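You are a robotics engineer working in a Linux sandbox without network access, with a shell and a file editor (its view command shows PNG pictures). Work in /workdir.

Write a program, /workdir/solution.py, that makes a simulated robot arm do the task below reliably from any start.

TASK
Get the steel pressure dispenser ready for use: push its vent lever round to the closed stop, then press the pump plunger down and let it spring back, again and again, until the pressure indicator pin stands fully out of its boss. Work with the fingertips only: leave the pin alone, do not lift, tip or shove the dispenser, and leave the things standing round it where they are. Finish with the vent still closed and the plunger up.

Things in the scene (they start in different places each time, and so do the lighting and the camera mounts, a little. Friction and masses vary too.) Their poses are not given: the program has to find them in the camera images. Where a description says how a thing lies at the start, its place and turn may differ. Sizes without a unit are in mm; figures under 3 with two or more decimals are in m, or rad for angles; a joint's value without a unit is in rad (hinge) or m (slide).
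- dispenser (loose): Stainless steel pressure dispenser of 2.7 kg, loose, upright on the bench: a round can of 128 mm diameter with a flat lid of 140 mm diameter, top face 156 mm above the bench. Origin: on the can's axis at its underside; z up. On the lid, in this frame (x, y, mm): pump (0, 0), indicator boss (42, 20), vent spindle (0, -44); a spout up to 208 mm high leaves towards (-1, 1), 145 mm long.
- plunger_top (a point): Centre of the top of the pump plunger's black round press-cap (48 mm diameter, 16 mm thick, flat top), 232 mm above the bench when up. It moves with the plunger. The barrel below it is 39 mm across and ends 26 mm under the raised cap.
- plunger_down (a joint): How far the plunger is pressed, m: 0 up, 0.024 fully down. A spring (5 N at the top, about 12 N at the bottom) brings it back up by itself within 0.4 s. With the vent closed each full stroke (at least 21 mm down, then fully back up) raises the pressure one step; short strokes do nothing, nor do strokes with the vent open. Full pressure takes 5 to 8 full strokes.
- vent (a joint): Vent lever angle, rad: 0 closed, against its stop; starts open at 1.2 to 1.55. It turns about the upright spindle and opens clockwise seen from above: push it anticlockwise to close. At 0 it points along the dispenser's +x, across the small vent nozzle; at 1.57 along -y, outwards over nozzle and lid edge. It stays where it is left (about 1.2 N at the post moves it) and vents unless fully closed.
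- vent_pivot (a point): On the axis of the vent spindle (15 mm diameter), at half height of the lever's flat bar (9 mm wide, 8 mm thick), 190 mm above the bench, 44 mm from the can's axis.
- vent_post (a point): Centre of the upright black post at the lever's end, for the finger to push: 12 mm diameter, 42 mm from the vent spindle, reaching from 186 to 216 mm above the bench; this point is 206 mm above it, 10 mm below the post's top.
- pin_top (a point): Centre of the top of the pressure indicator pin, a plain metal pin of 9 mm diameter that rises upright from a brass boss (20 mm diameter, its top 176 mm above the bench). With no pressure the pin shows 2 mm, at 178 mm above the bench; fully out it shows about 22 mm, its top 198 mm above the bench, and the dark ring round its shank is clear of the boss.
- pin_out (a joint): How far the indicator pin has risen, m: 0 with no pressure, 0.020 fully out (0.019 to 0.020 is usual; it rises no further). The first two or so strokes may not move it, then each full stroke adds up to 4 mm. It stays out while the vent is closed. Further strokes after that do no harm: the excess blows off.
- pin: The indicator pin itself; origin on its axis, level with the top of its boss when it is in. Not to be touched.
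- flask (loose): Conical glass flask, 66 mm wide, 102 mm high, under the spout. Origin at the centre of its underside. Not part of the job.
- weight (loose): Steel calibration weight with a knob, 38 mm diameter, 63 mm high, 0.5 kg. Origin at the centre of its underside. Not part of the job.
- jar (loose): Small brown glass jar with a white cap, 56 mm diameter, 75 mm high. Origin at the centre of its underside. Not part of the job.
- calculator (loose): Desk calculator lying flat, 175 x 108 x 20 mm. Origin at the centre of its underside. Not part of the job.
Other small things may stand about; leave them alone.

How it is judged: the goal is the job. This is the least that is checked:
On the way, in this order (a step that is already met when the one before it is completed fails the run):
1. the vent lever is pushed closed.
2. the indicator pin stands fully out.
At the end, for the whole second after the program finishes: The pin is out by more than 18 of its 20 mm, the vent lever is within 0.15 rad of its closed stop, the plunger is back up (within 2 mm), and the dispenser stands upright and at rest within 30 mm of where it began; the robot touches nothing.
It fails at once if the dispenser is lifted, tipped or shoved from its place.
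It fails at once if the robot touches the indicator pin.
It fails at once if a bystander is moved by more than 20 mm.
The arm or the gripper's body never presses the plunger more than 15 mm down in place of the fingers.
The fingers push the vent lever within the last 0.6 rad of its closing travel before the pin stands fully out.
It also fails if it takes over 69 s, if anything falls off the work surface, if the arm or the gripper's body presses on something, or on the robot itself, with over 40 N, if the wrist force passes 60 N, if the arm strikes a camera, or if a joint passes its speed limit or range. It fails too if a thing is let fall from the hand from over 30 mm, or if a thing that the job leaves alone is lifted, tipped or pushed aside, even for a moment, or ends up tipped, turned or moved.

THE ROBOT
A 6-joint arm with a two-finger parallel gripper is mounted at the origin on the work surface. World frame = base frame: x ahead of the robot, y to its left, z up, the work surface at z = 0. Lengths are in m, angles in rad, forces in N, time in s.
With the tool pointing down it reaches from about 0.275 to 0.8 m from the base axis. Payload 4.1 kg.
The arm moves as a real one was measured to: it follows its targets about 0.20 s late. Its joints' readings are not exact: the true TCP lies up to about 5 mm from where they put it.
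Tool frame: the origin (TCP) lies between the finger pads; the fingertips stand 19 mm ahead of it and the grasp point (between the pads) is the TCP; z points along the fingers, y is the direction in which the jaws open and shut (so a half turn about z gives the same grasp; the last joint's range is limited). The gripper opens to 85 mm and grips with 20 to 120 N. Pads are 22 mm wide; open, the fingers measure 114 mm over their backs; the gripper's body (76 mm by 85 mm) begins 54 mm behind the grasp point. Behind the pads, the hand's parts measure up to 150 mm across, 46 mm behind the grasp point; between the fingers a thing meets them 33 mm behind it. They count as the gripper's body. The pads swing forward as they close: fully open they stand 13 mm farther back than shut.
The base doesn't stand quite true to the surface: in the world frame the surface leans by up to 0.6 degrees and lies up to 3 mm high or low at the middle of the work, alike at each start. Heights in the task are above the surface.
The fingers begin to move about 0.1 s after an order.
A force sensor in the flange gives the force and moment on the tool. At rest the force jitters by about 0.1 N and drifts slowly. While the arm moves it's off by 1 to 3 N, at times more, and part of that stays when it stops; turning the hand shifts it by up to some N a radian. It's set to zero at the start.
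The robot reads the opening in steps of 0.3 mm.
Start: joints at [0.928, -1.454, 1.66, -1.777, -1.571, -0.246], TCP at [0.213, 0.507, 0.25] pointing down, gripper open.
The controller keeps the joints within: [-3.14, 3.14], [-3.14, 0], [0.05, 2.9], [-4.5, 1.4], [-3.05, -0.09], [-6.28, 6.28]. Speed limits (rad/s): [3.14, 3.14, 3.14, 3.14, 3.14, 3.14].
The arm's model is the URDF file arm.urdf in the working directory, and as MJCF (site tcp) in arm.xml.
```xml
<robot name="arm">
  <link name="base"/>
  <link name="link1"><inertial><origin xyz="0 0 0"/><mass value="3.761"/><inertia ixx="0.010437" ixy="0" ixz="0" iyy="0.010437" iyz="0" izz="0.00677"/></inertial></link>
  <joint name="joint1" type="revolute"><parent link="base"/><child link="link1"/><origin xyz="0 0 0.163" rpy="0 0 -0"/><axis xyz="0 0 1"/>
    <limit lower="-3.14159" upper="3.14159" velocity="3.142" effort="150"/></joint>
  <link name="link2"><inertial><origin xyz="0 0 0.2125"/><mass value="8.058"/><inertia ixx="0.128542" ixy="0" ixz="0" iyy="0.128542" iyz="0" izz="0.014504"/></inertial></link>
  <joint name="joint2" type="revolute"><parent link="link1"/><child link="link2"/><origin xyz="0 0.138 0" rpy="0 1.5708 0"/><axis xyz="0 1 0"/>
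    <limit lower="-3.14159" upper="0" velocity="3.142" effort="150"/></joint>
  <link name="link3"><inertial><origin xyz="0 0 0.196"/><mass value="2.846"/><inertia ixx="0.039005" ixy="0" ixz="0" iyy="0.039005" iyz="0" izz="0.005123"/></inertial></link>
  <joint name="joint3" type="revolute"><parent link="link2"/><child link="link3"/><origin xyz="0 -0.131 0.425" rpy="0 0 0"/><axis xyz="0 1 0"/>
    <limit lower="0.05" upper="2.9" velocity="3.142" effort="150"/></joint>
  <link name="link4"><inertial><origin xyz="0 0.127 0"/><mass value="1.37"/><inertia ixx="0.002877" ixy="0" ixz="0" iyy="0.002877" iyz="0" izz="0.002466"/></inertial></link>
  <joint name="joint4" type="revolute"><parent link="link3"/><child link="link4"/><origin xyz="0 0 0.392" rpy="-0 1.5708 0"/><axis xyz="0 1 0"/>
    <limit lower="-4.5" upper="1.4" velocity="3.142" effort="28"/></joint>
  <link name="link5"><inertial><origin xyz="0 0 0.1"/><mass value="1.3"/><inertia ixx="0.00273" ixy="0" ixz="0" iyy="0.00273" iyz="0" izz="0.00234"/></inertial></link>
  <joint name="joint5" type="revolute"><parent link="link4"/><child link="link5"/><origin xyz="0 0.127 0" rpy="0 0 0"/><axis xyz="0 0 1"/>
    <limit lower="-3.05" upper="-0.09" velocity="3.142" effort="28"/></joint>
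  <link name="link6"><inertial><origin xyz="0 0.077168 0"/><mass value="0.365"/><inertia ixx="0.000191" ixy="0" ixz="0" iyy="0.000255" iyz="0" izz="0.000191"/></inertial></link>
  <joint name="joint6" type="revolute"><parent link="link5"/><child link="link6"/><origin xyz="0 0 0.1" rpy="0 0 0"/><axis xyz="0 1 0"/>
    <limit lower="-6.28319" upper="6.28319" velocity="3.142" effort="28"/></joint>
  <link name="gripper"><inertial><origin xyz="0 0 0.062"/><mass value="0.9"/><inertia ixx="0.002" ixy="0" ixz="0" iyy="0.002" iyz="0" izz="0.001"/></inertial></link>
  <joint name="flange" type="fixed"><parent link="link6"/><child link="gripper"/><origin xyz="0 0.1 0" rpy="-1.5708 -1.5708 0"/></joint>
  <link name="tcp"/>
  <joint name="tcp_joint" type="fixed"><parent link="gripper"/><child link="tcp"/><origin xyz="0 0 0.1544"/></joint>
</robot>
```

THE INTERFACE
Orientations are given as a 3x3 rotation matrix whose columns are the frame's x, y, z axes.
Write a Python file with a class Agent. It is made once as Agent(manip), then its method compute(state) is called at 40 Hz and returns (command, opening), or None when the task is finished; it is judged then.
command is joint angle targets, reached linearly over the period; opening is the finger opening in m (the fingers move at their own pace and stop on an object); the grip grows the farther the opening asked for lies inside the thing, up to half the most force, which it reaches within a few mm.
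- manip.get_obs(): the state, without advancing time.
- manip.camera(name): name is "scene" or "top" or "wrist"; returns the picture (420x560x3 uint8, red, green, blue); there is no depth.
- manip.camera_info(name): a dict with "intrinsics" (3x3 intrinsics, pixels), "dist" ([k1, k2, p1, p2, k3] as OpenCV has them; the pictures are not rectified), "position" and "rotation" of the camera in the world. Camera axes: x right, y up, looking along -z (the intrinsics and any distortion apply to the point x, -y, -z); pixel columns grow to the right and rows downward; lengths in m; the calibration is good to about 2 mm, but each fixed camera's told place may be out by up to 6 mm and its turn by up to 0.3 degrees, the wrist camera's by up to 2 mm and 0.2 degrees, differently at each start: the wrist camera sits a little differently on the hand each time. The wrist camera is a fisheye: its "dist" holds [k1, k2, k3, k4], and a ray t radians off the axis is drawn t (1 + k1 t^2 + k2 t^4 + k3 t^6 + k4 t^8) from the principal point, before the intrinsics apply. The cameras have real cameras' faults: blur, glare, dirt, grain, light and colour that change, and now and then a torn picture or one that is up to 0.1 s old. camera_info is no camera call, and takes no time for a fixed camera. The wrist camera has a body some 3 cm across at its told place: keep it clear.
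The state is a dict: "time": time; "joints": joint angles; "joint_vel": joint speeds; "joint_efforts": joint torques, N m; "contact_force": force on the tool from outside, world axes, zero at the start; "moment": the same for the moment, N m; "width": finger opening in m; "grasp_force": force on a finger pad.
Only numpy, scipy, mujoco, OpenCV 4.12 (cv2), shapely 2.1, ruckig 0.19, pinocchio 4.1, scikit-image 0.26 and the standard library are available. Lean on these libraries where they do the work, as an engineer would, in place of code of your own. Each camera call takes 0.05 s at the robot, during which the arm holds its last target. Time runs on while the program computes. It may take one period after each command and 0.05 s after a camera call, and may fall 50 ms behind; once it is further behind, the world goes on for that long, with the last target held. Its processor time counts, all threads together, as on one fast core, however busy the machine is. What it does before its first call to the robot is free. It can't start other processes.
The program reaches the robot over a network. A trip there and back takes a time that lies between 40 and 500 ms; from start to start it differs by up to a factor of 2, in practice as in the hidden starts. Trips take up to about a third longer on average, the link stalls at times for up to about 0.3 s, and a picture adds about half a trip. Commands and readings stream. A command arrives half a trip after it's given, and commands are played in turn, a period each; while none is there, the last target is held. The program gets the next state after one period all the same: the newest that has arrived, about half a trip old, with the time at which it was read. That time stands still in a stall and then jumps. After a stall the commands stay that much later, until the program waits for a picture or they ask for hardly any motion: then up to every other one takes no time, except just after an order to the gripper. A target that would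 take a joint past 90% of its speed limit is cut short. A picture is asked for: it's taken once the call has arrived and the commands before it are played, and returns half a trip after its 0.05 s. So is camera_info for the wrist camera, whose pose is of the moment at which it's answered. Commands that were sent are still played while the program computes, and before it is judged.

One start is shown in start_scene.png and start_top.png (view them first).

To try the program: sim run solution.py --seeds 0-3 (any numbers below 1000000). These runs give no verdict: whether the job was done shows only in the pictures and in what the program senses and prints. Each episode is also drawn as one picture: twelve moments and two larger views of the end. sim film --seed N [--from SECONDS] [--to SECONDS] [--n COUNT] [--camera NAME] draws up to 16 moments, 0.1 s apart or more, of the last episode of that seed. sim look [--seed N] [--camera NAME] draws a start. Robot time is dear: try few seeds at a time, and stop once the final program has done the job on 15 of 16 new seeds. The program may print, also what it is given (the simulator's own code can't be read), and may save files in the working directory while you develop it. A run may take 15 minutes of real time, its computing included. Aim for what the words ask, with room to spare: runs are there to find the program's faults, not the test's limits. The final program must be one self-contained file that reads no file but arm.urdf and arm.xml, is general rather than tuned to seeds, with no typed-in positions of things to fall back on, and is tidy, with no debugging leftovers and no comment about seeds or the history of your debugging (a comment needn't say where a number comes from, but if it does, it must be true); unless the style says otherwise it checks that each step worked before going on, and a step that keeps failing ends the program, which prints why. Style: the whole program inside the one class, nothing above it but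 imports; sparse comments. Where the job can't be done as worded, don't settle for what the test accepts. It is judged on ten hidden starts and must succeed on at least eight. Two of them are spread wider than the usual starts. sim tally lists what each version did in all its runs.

View /workdir/start_scene.png

View /workdir/start_top.png

```bash
cd /workdir; ls -la; cat arm.xml; sim --help; sim run --help; sim look --help; sim film --help; nproc; python -V
```

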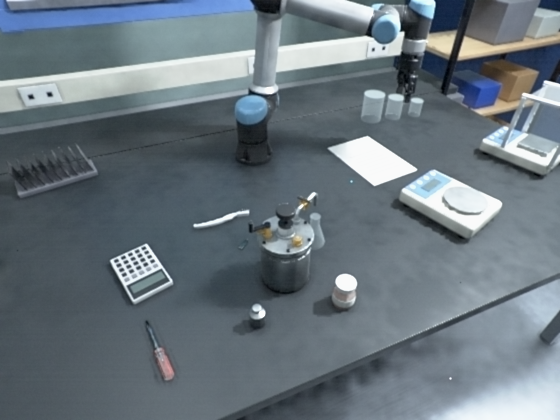

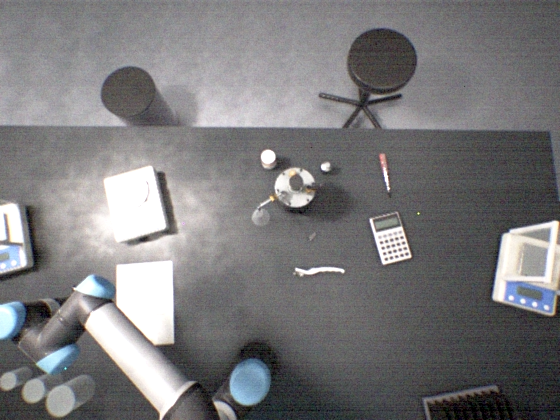

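```text
total 688
drwxr-xr-x  3 agent agent   4096 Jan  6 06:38 .
drwxr-xr-x 23 root  root    4096 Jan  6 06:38 ..
-rw-r--r--  1 agent agent   2853 Jan  1  1970 arm.urdf
-rw-r--r--  1 agent agent   1908 Jan  1  1970 arm.xml
drwxr-xr-x  2 agent agent   4096 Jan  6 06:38 pics
-rw-r--r--  1 agent agent 267939 Jan  1  1970 start_scene.png
-rw-r--r--  1 agent agent 411677 Jan  1  1970 start_top.png
<mujoco model="arm">
  <compiler angle="radian" eulerseq="XYZ"/>
  <worldbody>
    <body name="link1" pos="0 0 0.163" euler="0 0 -0">
      <joint name="joint1" axis="0 0 1" range="-3.14159 3.14159" armature="2.92"/>
      <inertial pos="0 0 0" mass="3.761" fullinertia="0.010437 0.010437 0.00677 0 0 0"/>
      <body name="link2" pos="0 0.138 0" euler="0 1.5708 0">
        <joint name="joint2" axis="0 1 0" range="-3.14159 0" armature="2.92"/>
        <inertial pos="0 0 0.2125" mass="8.058" fullinertia="0.128542 0.128542 0.014504 0 0 0"/>
        <body name="link3" pos="0 -0.131 0.425" euler="0 0 0">
          <joint name="joint3" axis="0 1 0" range="0.05 2.9" armature="2.59"/>
          <inertial pos="0 0 0.196" mass="2.846" fullinertia="0.039005 0.039005 0.005123 0 0 0"/>
          <body name="link4" pos="0 0 0.392" euler="-0 1.5708 0">
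            <joint name="joint4" axis="0 1 0" range="-4.5 1.4" armature="0.302"/>
            <inertial pos="0 0.127 0" mass="1.37" fullinertia="0.002877 0.002877 0.002466 0 0 0"/>
            <body name="link5" pos="0 0.127 0" euler="0 0 0">
              <joint name="joint5" axis="0 0 1" range="-3.05 -0.09" armature="0.297"/>
              <inertial pos="0 0 0.1" mass="1.3" fullinertia="0.00273 0.00273 0.00234 0 0 0"/>
              <body name="link6" pos="0 0 0.1" euler="0 0 0">
                <joint name="joint6" axis="0 1 0" range="-6.28319 6.28319" armature="0.292"/>
                <inertial pos="0 0.077168 0" mass="0.365" fullinertia="0.000191 0.000255 0.000191 0 0 0"/>
                <body name="gripper" pos="0 0.1 0" euler="-1.5708 -1.5708 0">
                  <inertial pos="0 0 0.062" mass="0.9" diaginertia="0.002 0.002 0.001"/>
                  <site name="tcp" pos="0 0 0.1544"/>
                </body>
              </body>
            </body>
          </body>
        </body>
      </body>
    </body>
  </worldbody>
</mujoco>usage: sim [-h] {run,look,film,tally} ...

positional arguments:
  {run,look,film,tally}

options:
  -h, --help            show this help message and exit
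usage: sim run [-h] [--seeds SEEDS] [--film] program

positional arguments:
  program

options:
  -h, --help     show this help message and exit
  --seeds SEEDS
  --film
usage: sim look [-h] [--seed SEED] [--camera CAMERA]

options:
  -h, --help       show this help message and exit
  --seed SEED
  --camera CAMERA
usage: sim film [-h] [--seed SEED] [--from START] [--to STOP] [--n N]
                [--camera CAMERA]

options:
  -h, --help       show this help message and exit
  --seed SEED
  --from START
  --to STOP
  --n N
  --camera CAMERA
4
Python 3.13.15
```

```bash
cd /workdir; for s in 1 2 3 4 5 6 7 8 9 10 11 12; do for c in top scene; do sim look --seed $s --camera $c; done; done; sim look --seed 1 --camera wrist; ls pics; sim tally
```

```text
picture: /workdir/pics/look_1.png
picture: /workdir/pics/look_2.png
picture: /workdir/pics/look_3.png
picture: /workdir/pics/look_4.png
picture: /workdir/pics/look_5.png
picture: /workdir/pics/look_6.png
picture: /workdir/pics/look_7.png
picture: /workdir/pics/look_8.png
picture: /workdir/pics/look_9.png
picture: /workdir/pics/look_10.png
picture: /workdir/pics/look_11.png
picture: /workdir/pics/look_12.png
picture: /workdir/pics/look_13.png
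picture: /workdir/pics/look_14.png
picture: /workdir/pics/look_15.png
picture: /workdir/pics/look_16.png
picture: /workdir/pics/look_17.png
picture: /workdir/pics/look_18.png
picture: /workdir/pics/look_19.png
picture: /workdir/pics/look_20.png
picture: /workdir/pics/look_21.png
picture: /workdir/pics/look_22.png
picture: /workdir/pics/look_23.png
picture: /workdir/pics/look_24.png
picture: /workdir/pics/look_25.png
look_1.png
look_10.png
look_11.png
look_12.png
look_13.png
look_14.png
look_15.png
look_16.png
look_17.png
look_18.png
look_19.png
look_2.png
look_20.png
look_21.png
look_22.png
look_23.png
look_24.png
look_25.png
look_3.png
look_4.png
look_5.png
look_6.png
look_7.png
look_8.png
look_9.png
no runs yet
```

```bash
cd /workdir; mkdir -p dev; python -c "
import cv2,numpy as np
for k,o in (('top',1),('scene',2)):
    im=[cv2.imread(f'pics/look_{o+2*i}.png') for i in range(12)]
    print(im[0].shape)
    cv2.imwrite(f'dev/m_{k}.png',np.vstack([np.hstack(im[3*r:3*r+3]) for r in range(4)]))
"
```

View /workdir/dev/m_top.png

View /workdir/dev/m_scene.png

View /workdir/pics/look_25.png

```text
(420, 560, 3)
(420, 560, 3)
```

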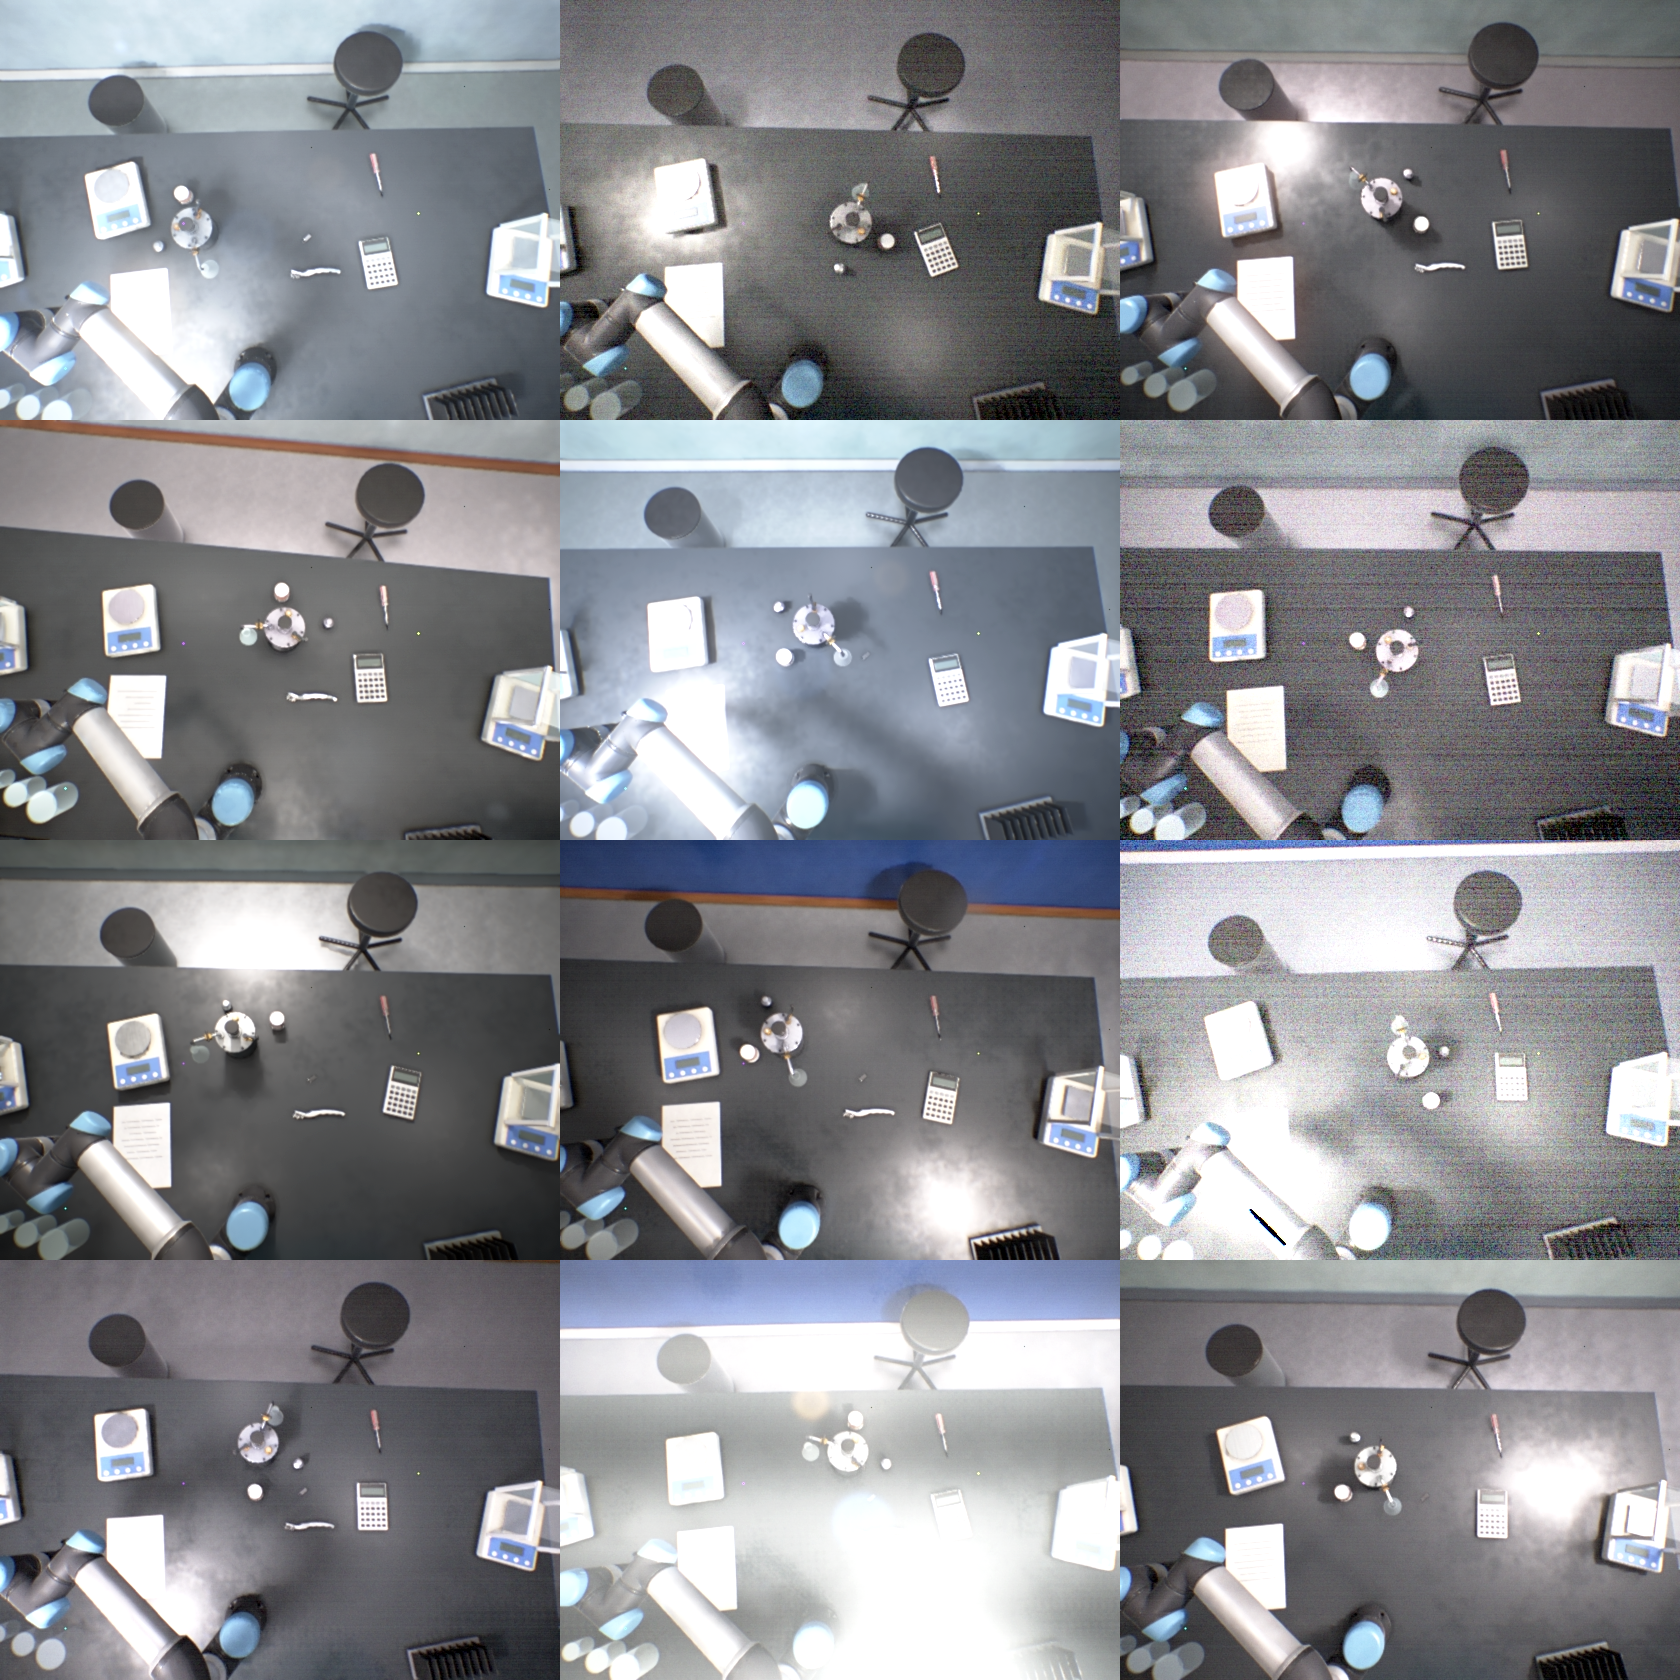

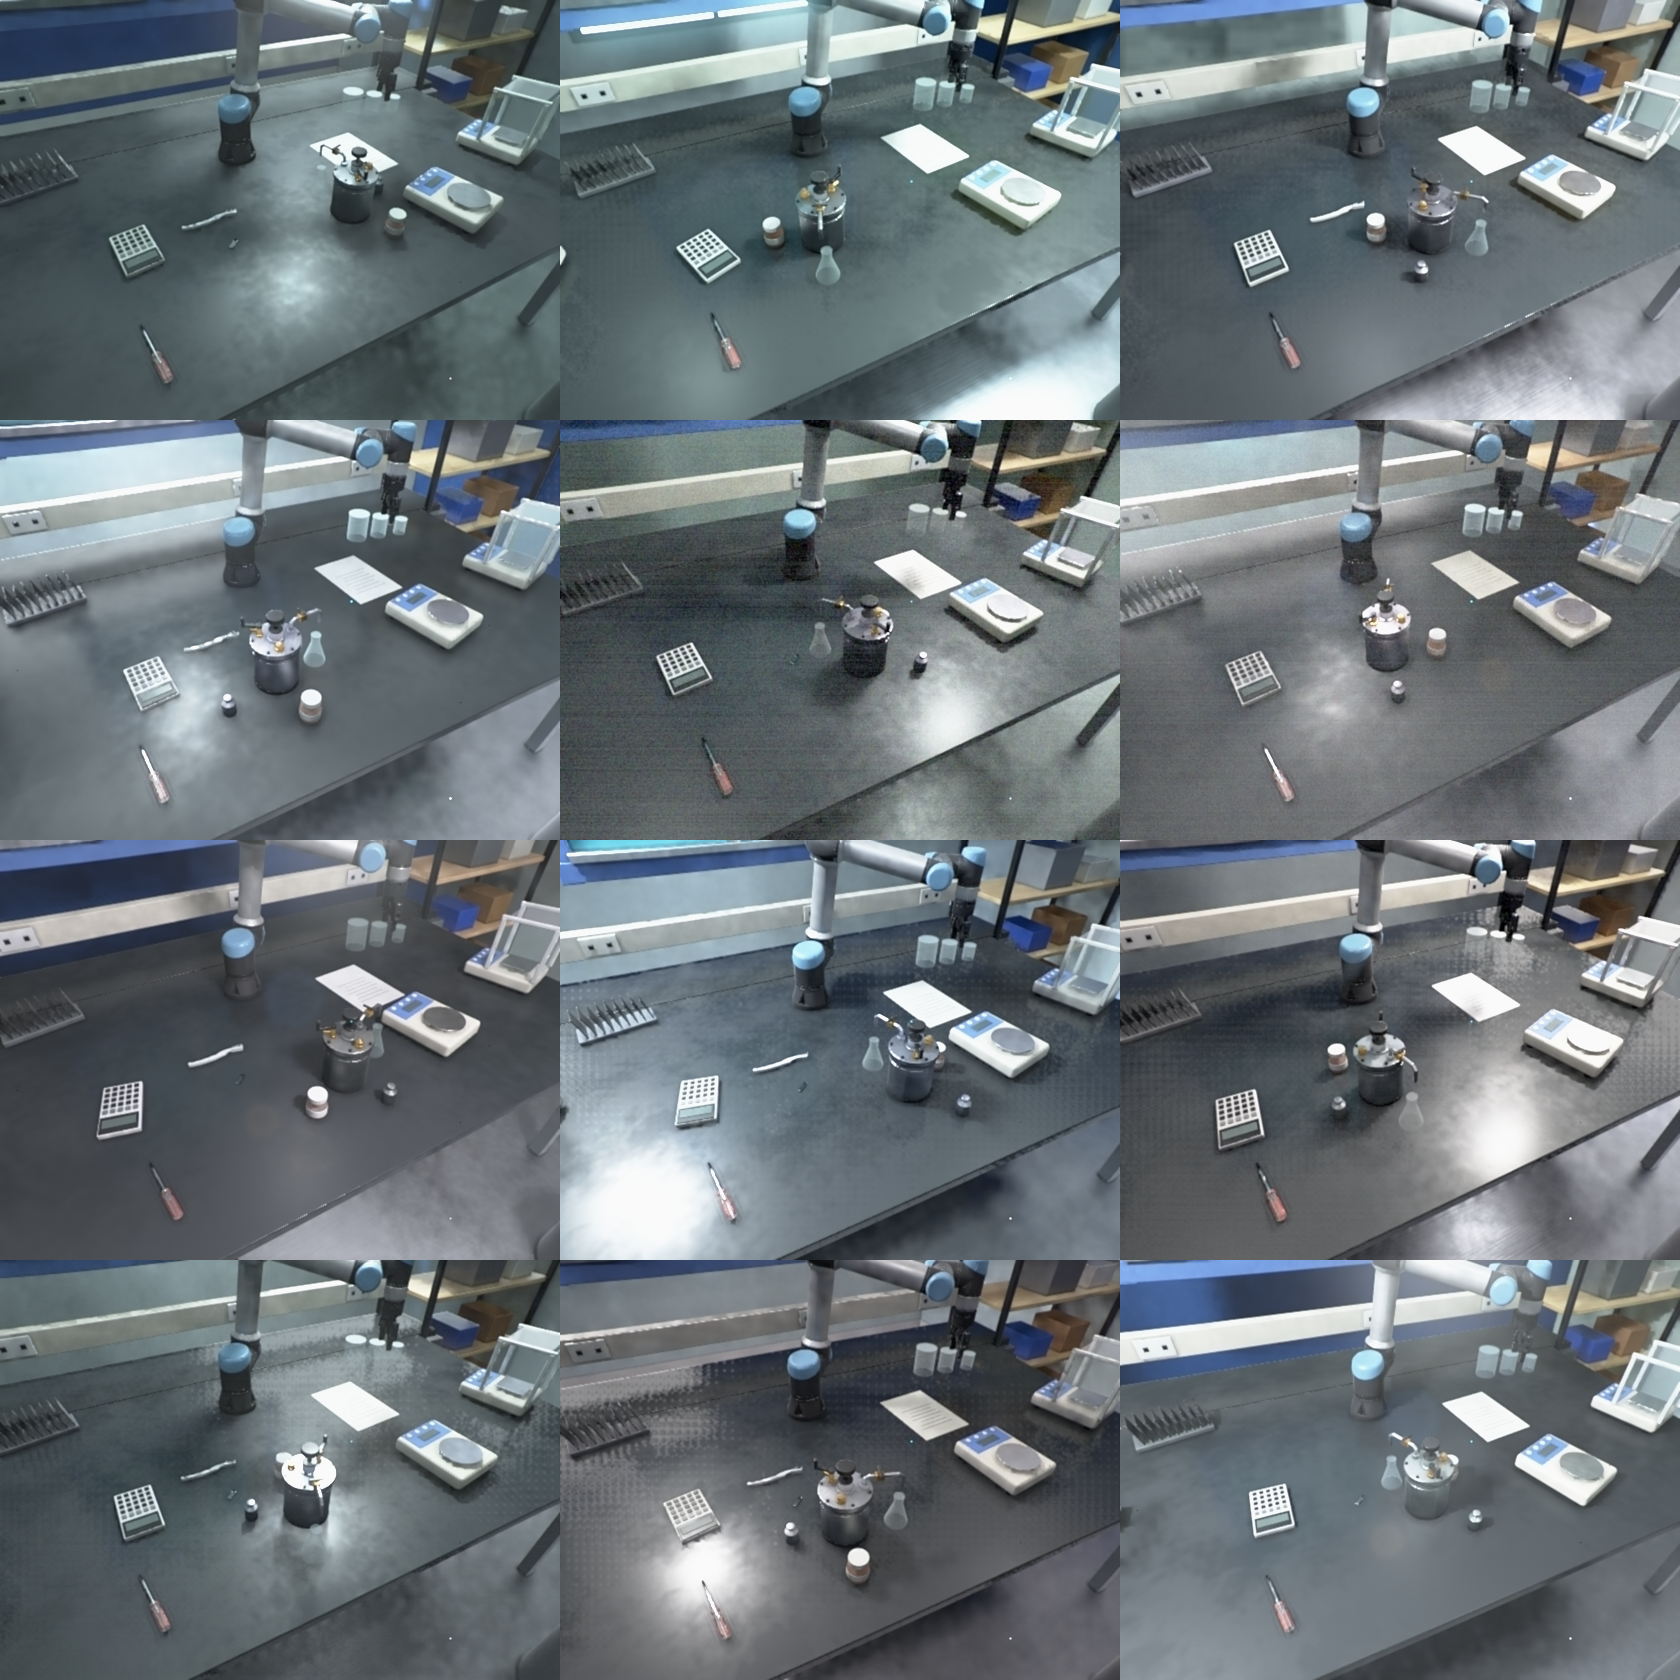

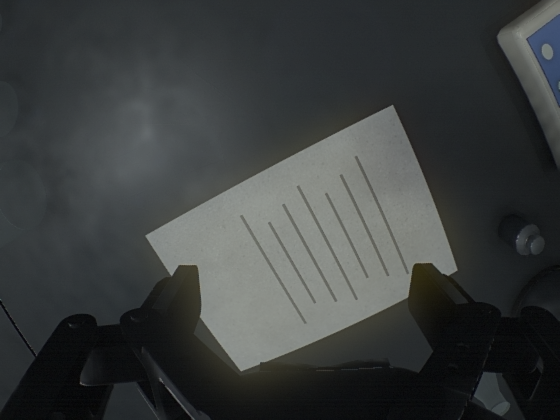

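```bash
cd /workdir; cat > dev/survey.py <<'E'
import numpy as np, mujoco, pickle, time
from scipy.spatial.transform import Rotation as Rot
class Agent:
    def __init__(s, manip):
        s.m=manip; s.M=mujoco.MjModel.from_xml_path('arm.xml'); s.D=mujoco.MjData(s.M)
        s.g=s.run(); s.log=[]
    def fk(s,q):
        s.D.qpos[:]=q; mujoco.mj_kinematics(s.M,s.D); mujoco.mj_comPos(s.M,s.D)
        return s.D.site_xpos[0].copy(), s.D.site_xmat[0].reshape(3,3).copy()
    def ik(s,p,R,q):
        q=np.array(q,float); J=np.zeros((6,6))
        for _ in range(50):
            a,B=s.fk(q); e=np.r_[p-a,Rot.from_matrix(R@B.T).as_rotvec()]
            mujoco.mj_jacSite(s.M,s.D,J[:3],J[3:],0)
            q+=np.clip(np.linalg.solve(J,e),-.3,.3)
        return q
    def snap(s,n):
        im=s.m.camera(n); ci=s.m.camera_info(n); o=s.m.get_obs()
        s.log.append((n,im,ci,o,s.fk(o['joints'])))
        print(n,o['time'])
    def run(s):
        q=np.array(s.st['joints']); p,R=s.fk(q); print(p,R,s.st)
        for n in ('top','scene','wrist'):
            s.snap(n); print(s.log[-1][2])
        R=np.array([[0,1,0],[1,0,0],[0,0,-1.]]) if R[1,0]>0 and abs(R[1,0])>.7 else R
        for tgt in ([.5,0.05,.40],[.55,.05,.30]):
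            q1=s.ik(np.array(tgt),R,q)
            for t in np.linspace(0,1,60): yield q+(q1-q)*(3*t*t-2*t**3),0.
            q=q1
            for _ in range(16): yield q,0.
            s.snap('wrist')
        pickle.dump(s.log,open(f'dev/sv_{int(s.log[0][1].sum())}.pkl','wb'))
    def compute(s,st):
        s.st=st
        return next(s.g,None)
E
sim run dev/survey.py --seeds 1-2; ls dev pics
```

```text
seed 1: ran (6.48 s)
  peaks (forces smoothed over 0.04 s; joint_speed as a share of its limit): {'wrist_N': 1.51, 'joint_speed': 0.45}
  printed:
    [0.21254184 0.5072576  0.25030654] [[ 3.86465872e-01  9.22303708e-01  1.13197544e-05]
     [ 9.22303708e-01 -3.86465872e-01  3.04274235e-06]
     [ 7.18103132e-06  9.26433541e-06 -1.00000000e+00]] {'time': 0.0, 'joints': array([ 0.9279  , -1.4535  ,  1.659996, -1.777308, -1.5708  , -0.246096]), 'joint_vel': array([-0.00028714,  0.00023365, -0.00133795,  0.00026877,  0.00108429,
            0.00115946]), 'joint_efforts': array([ 8.06717921e-02, -2.84684450e+01, -2.25778601e+01, -2.50949774e+00,
            1.02033362e-02,  2.12574293e-02]), 'contact_force': array([0., 0., 0.]), 'moment': array([0.00878211, 0.0058544 , 0.00330919]), 'grasp_force': 0.0, 'width': 0.085475}
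    top 0.15
    {'intrinsics': array([[342.83375,   0.     , 279.4825 ],
           [  0.     , 342.37875, 208.345  ],
           [  0.     ,   0.     ,   1.     ]]), 'dist': array([-0.05131,  0.06301, -0.00028,  0.00131, -0.0217 ]), 'position': array([ 0.31032981, -0.10182483,  1.29546835]), 'rotation': array([[-0.01976981,  0.97961863, -0.19989122],
           [-0.99970452, -0.02219697, -0.0099084 ],
           [-0.01414343,  0.19963627,  0.979768  ]])}
    scene 0.3667
    {'intrinsics': array([[370.37,   0.  , 279.5 ],
           [  0.  , 370.37, 209.5 ],
           [  0.  ,   0.  ,   1.  ]]), 'dist': array([-0.05,  0.06,  0.  ,  0.  ,  0.  ]), 'position': array([ 1.21507121, -0.43803669,  0.77850096]), 'rotation': array([[ 0.45171993, -0.57543272,  0.68178171],
           [ 0.89198291,  0.27607928, -0.35797588],
           [ 0.01776523,  0.76984246,  0.63798666]])}
    wrist 0.7
    {'intrinsics': array([[366.8875,   0.    , 279.5   ],
           [  0.    , 366.625 , 209.5   ],
           [  0.    ,   0.    ,   1.    ]]), 'dist': array([-0.012,  0.   ,  0.   ,  0.   ]), 'position': array([0.22676709, 0.5710944 , 0.37353007]), 'rotation': array([[ 9.22679057e-01,  3.72628609e-01,  9.90518899e-02],
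           [-3.85568823e-01,  8.91579841e-01,  2.37533304e-01],
           [ 1.99036543e-04, -2.57358326e-01,  9.66316021e-01]])}
    wrist 2.9083
    wrist 5.1333
seed 2: ran (6.34 s)
  peaks (forces smoothed over 0.04 s; joint_speed as a share of its limit): {'wrist_N': 1.48, 'joint_speed': 0.47}
  printed:
    [0.21253395 0.50725266 0.25029953] [[ 3.86454804e-01  9.22308346e-01  6.53600188e-06]
     [ 9.22308345e-01 -3.86454804e-01 -2.33600773e-05]
     [-1.90193250e-05  1.50558232e-05 -1.00000000e+00]] {'time': 0.0, 'joints': array([ 0.927912, -1.4535  ,  1.660008, -1.777296, -1.570812, -0.246096]), 'joint_vel': array([-0.00045815, -0.0006225 ,  0.00070502,  0.0008206 ,  0.00041985,
           -0.00104532]), 'joint_efforts': array([ 7.58075583e-02, -2.84885504e+01, -2.25900403e+01, -2.51333972e+00,
           -1.29316217e-02, -1.64128361e-02]), 'contact_force': array([0., 0., 0.]), 'moment': array([-0.00013482,  0.00127585,  0.00096211]), 'grasp_force': 0.0, 'width': 0.085475}
    top 0.225
    {'intrinsics': array([[342.83375,   0.     , 279.4825 ],
           [  0.     , 342.37875, 208.345  ],
           [  0.     ,   0.     ,   1.     ]]), 'dist': array([-0.05131,  0.06301, -0.00028,  0.00131, -0.0217 ]), 'position': array([ 0.32174371, -0.08492011,  1.30096893]), 'rotation': array([[ 0.01428679,  0.98062227, -0.19538643],
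           [-0.99972563,  0.01763653,  0.01541509],
           [ 0.01856232,  0.19511259,  0.98060518]])}
    scene 0.35
    {'intrinsics': array([[370.37,   0.  , 279.5 ],
           [  0.  , 370.37, 209.5 ],
           [  0.  ,   0.  ,   1.  ]]), 'dist': array([-0.05,  0.06,  0.  ,  0.  ,  0.  ]), 'position': array([ 1.23151648, -0.4106934 ,  0.802949  ]), 'rotation': array([[ 0.41554846, -0.5993823 ,  0.68414936],
           [ 0.90954228,  0.27980732, -0.30731205],
           [-0.00723259,  0.74996582,  0.66143704]])}
    wrist 0.6083
    {'intrinsics': array([[366.8875,   0.    , 279.5   ],
           [  0.    , 366.625 , 209.5   ],
           [  0.    ,   0.    ,   1.    ]]), 'dist': array([-0.012,  0.   ,  0.   ,  0.   ]), 'position': array([0.22676857, 0.57109461, 0.37352993]), 'rotation': array([[ 9.22679075e-01,  3.72628612e-01,  9.90517148e-02],
           [-3.85568781e-01,  8.91579833e-01,  2.37533402e-01],
           [ 1.99230354e-04, -2.57358348e-01,  9.66316015e-01]])}
    wrist 2.7583
    wrist 5.0083
seed 1 drawn, picture: /workdir/pics/film_2_1.png
seed 2 drawn, picture: /workdir/pics/film_2_2.png
2 run
dev:
m_scene.png
m_top.png
survey.py
sv_114093884.pkl
sv_80106912.pkl

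pics:
film_2_1.png
film_2_2.png
look_1.png
look_10.png
look_11.png
look_12.png
look_13.png
look_14.png
look_15.png
look_16.png
look_17.png
look_18.png
look_19.png
look_2.png
look_20.png
look_21.png
look_22.png
look_23.png
look_24.png
look_25.png
look_3.png
look_4.png
look_5.png
look_6.png
look_7.png
look_8.png
look_9.png
```

```bash
cd /workdir; python -c "
import cv2,numpy as np,pickle,glob
rows=[]
for f in sorted(glob.glob('dev/sv_*.pkl')):
    L=pickle.load(open(f,'rb'))
    rows.append(np.hstack([cv2.resize(l[1][...,::-1],None,fx=1.7,fy=1.7,interpolation=cv2.INTER_CUBIC) for l in L[3:]]))
    for n,im,ci,o,(p,R) in L[2:]:
        print(R.T@(ci['position']-p), (R.T@ci['rotation']).round(4).tolist(), o['contact_force'],o['width'])
cv2.imwrite('dev/a.png',np.vstack(rows))
"
```

View /workdir/dev/a.png

View /workdir/pics/film_2_2.png

```text
[ 0.06438016 -0.01155573 -0.12322258] [[0.001, 0.9663, 0.2574], [1.0, -0.0009, -0.0004], [-0.0002, 0.2574, -0.9663]] [0.00082219 0.27034109 0.05052369] 0.085475
[ 0.0643774  -0.01155176 -0.12322238] [[0.001, 0.9663, 0.2574], [1.0, -0.0009, -0.0004], [-0.0002, 0.2574, -0.9663]] [ 1.4646902   2.16195177 -0.2633862 ] 0.0
[ 0.06437897 -0.01155051 -0.12322632] [[0.001, 0.9663, 0.2574], [1.0, -0.0009, -0.0004], [-0.0002, 0.2574, -0.9663]] [1.73158392 1.95442608 0.45460843] 0.0
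[ 0.06437615 -0.01154831 -0.12322304] [[0.001, 0.9663, 0.2574], [1.0, -0.0009, -0.0004], [-0.0002, 0.2574, -0.9663]] [-0.02761165 -0.10817256 -0.14457253] 0.085475
[ 0.06437976 -0.01154828 -0.12322496] [[0.001, 0.9663, 0.2573], [1.0, -0.0009, -0.0004], [-0.0002, 0.2574, -0.9663]] [ 0.45929592  1.04690596 -0.25649702] 0.0
[ 0.06437393 -0.01154423 -0.1232195 ] [[0.001, 0.9663, 0.2574], [1.0, -0.0009, -0.0004], [-0.0002, 0.2574, -0.9663]] [0.47073118 0.66543297 0.49101586] 0.0
```

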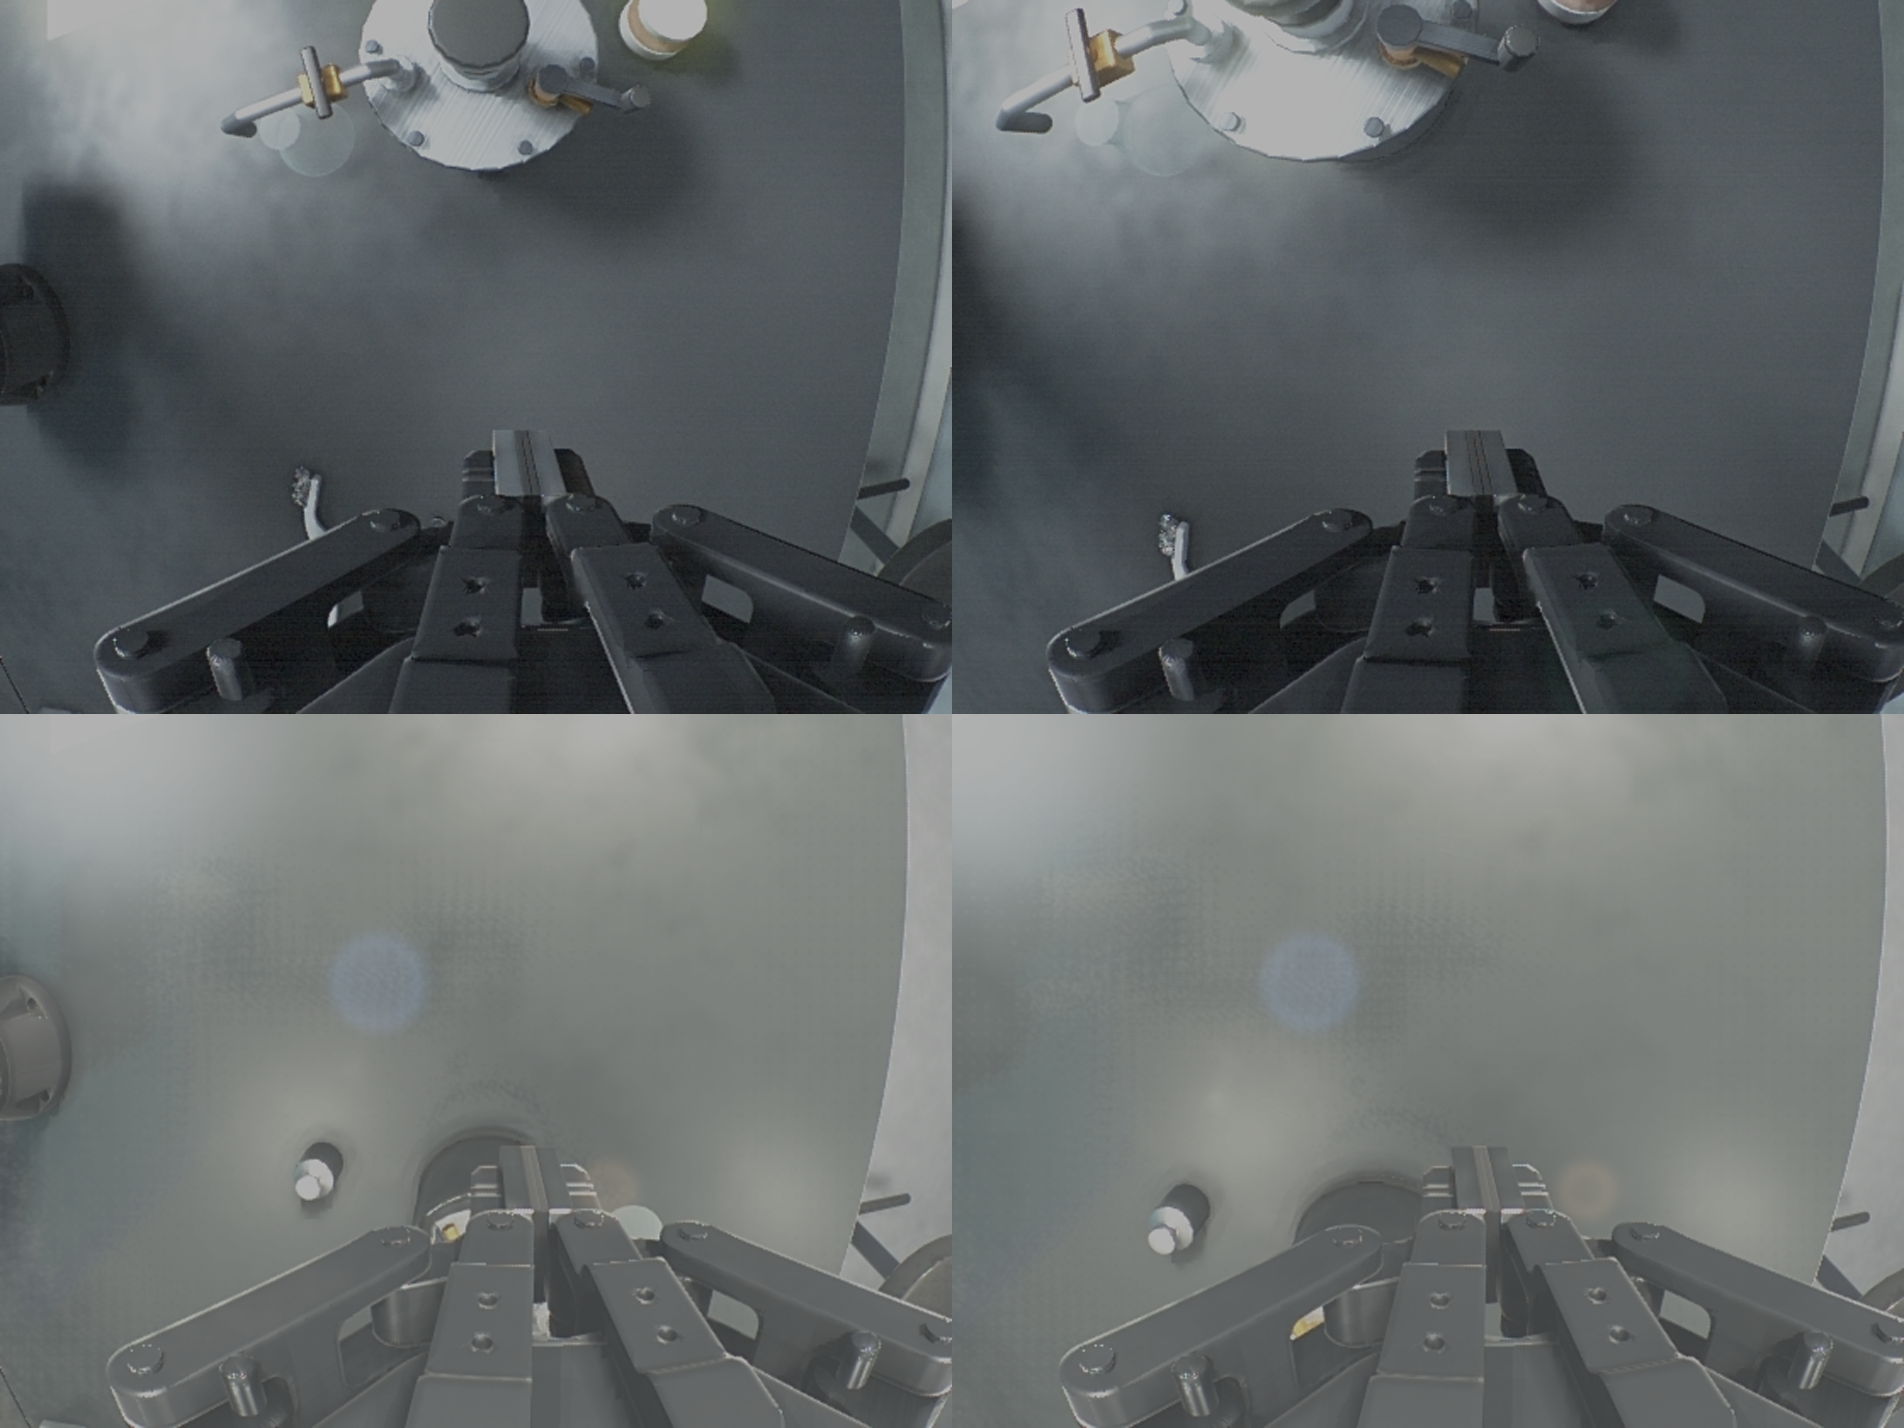

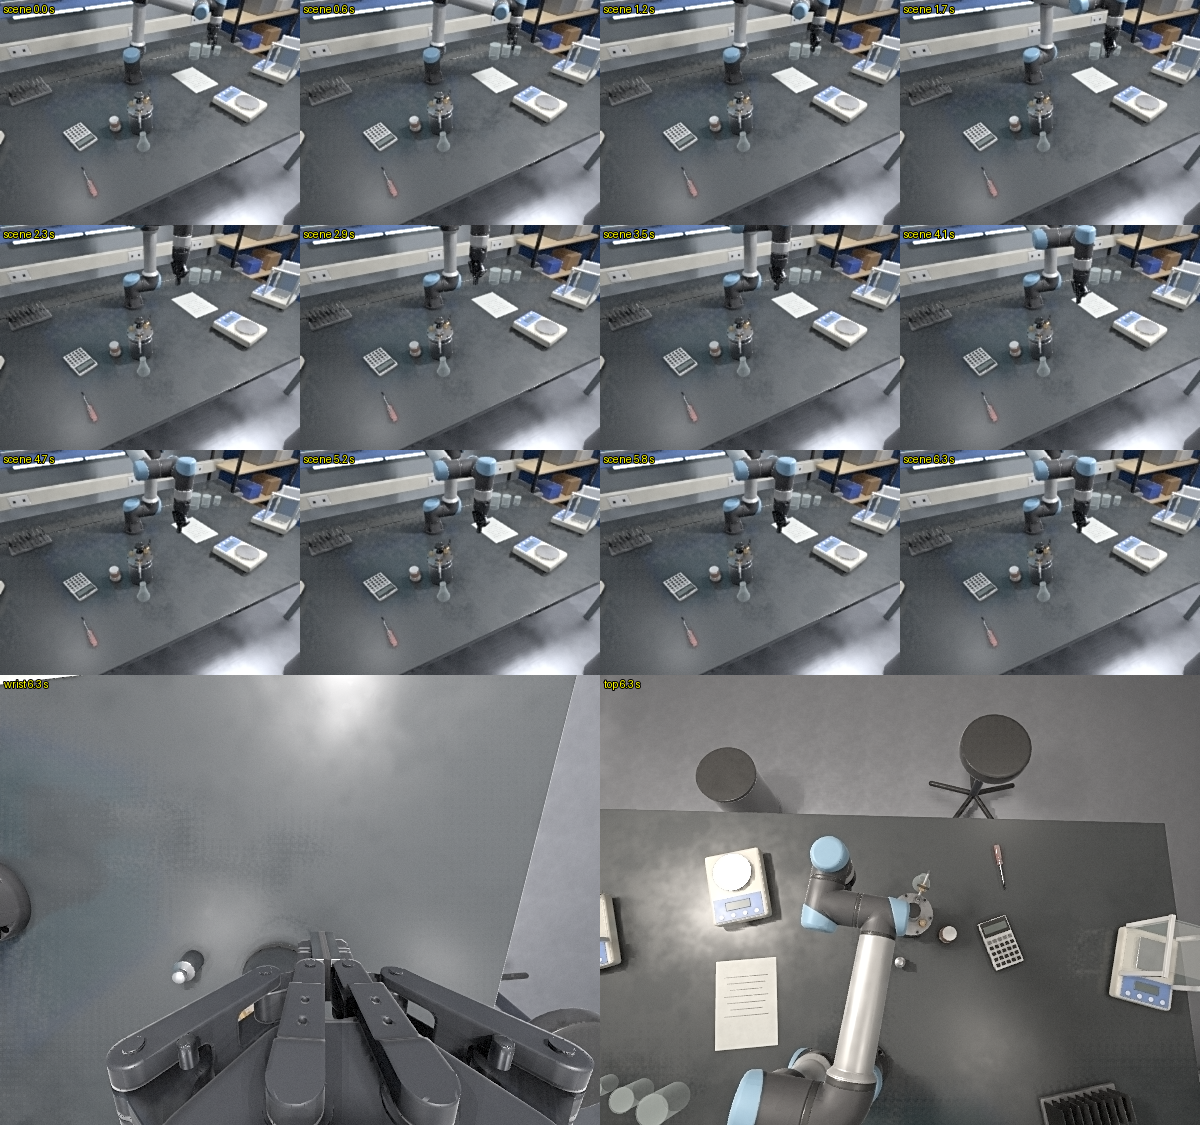

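```bash
cd /workdir; cat > dev/co.py <<'E'
import numpy as np, cv2
from scipy import ndimage
def field(im,sig=1.0):
    f=cv2.GaussianBlur(im.astype(np.float32),(0,0),sig)
    gx=cv2.Sobel(f,-1,1,0,scale=1/8); gy=cv2.Sobel(f,-1,0,1,scale=1/8)
    xx,yy,xy=(gx*gx).sum(2),(gy*gy).sum(2),(gx*gy).sum(2)
    e=xx+yy; d=e+6*np.median(e)+3
    return np.dstack([(xx-yy)/d,2*xy/d])
def project(ci,P):
    c=(P-ci['position']).astype(np.float32)@(ci['rotation']*[1,-1,-1]).astype(np.float32)
    x,y=c[...,0]/c[...,2],c[...,1]/c[...,2]; r2=x*x+y*y; k=ci['dist']; K=ci['intrinsics']
    if len(k)==4:
        r=np.sqrt(r2)+1e-9; t=np.arctan(r); s=t*(1+k[0]*t*t)/r
    else: s=1+r2*(k[0]+r2*(k[1]+r2*k[4]))
    return np.stack([K[0,0]*x*s+K[0,2],K[1,1]*y*s+K[1,2]],-1).astype(np.float32)
def score(F,ci,P,T):
    u=project(ci,P); t=project(ci,P+1e-3*T)-u
    f=cv2.remap(F,u,None,cv2.INTER_LINEAR)
    a,b=t[...,0],t[...,1]
    return ((f[...,0]*(b*b-a*a)-f[...,1]*2*a*b)/(a*a+b*b+1e-9))
def ring(r,z,n):
    a=np.arange(n)*2*np.pi/n
    return np.c_[r*np.cos(a),r*np.sin(a),np.full(n,z)],np.c_[-np.sin(a),np.cos(a),0*a]
def coarse(views):
    X,Y=np.meshgrid(np.arange(.25,.85,.005),np.arange(-.4,.4,.005),indexing='ij')
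    G=np.c_[X.ravel(),Y.ravel(),0*X.ravel()]
    maps=[]
    for n,im,ci in views:
        F=field(im)
        P,T=[np.vstack(z) for z in zip(ring(.07,.155,28),ring(.024,.229,12))]
        s=score(F,ci,G[:,None]+P,T).sum(1); N=40
        if n=='scene':
            d=G-ci['position']; d[:,2]=0; d/=np.linalg.norm(d,axis=1)[:,None]; side=np.cross(d,[0,0,1])
            P=np.stack([G+sg*.064*side+[0,0,z] for sg in(-1,1) for z in np.linspace(.02,.13,6)],1)
            s+=score(F,ci,P,np.array([0,0,1.])).sum(1); N+=12
        maps.append(s.reshape(X.shape)/N)
    tot=sum(ndimage.maximum_filter(m,3) for m in maps)
    tot=ndimage.gaussian_filter(tot,.7)
    out=[]
    for _ in range(3):
        i=np.unravel_index(tot.argmax(),tot.shape); out.append((X[i],Y[i],tot[i]))
        tot[np.hypot(X-X[i],Y-Y[i])<.05]=-9
    return out,maps,X,Y
if __name__=='__main__':
    import pickle,glob,time
    for f in sorted(glob.glob('dev/sv_*.pkl')):
        L=pickle.load(open(f,'rb')); t=time.time()
        o,m,X,Y=coarse([l[:3] for l in L[:2]]); print(np.round(o,3),time.time()-t,[(X.ravel()[k.argmax()],Y.ravel()[k.argmax()],k.max()) for k in m])
E
python dev/co.py
```

```text
[[0.485 0.205 1.294]
 [0.58  0.225 0.407]
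 [0.45  0.28  0.403]] 1.0732967853546143 [(np.float64(0.4850000000000002), np.float64(0.21000000000000052), np.float32(0.80927503)), (np.float64(0.4850000000000002), np.float64(0.2000000000000005), np.float32(0.5078031))]
[[ 0.5   -0.14   1.152]
 [ 0.43  -0.255  0.421]
 [ 0.715  0.395  0.39 ]] 0.40138769149780273 [(np.float64(0.5050000000000002), np.float64(-0.1399999999999998), np.float32(0.73545605)), (np.float64(0.4950000000000002), np.float64(-0.1349999999999998), np.float32(0.44458959))]
```

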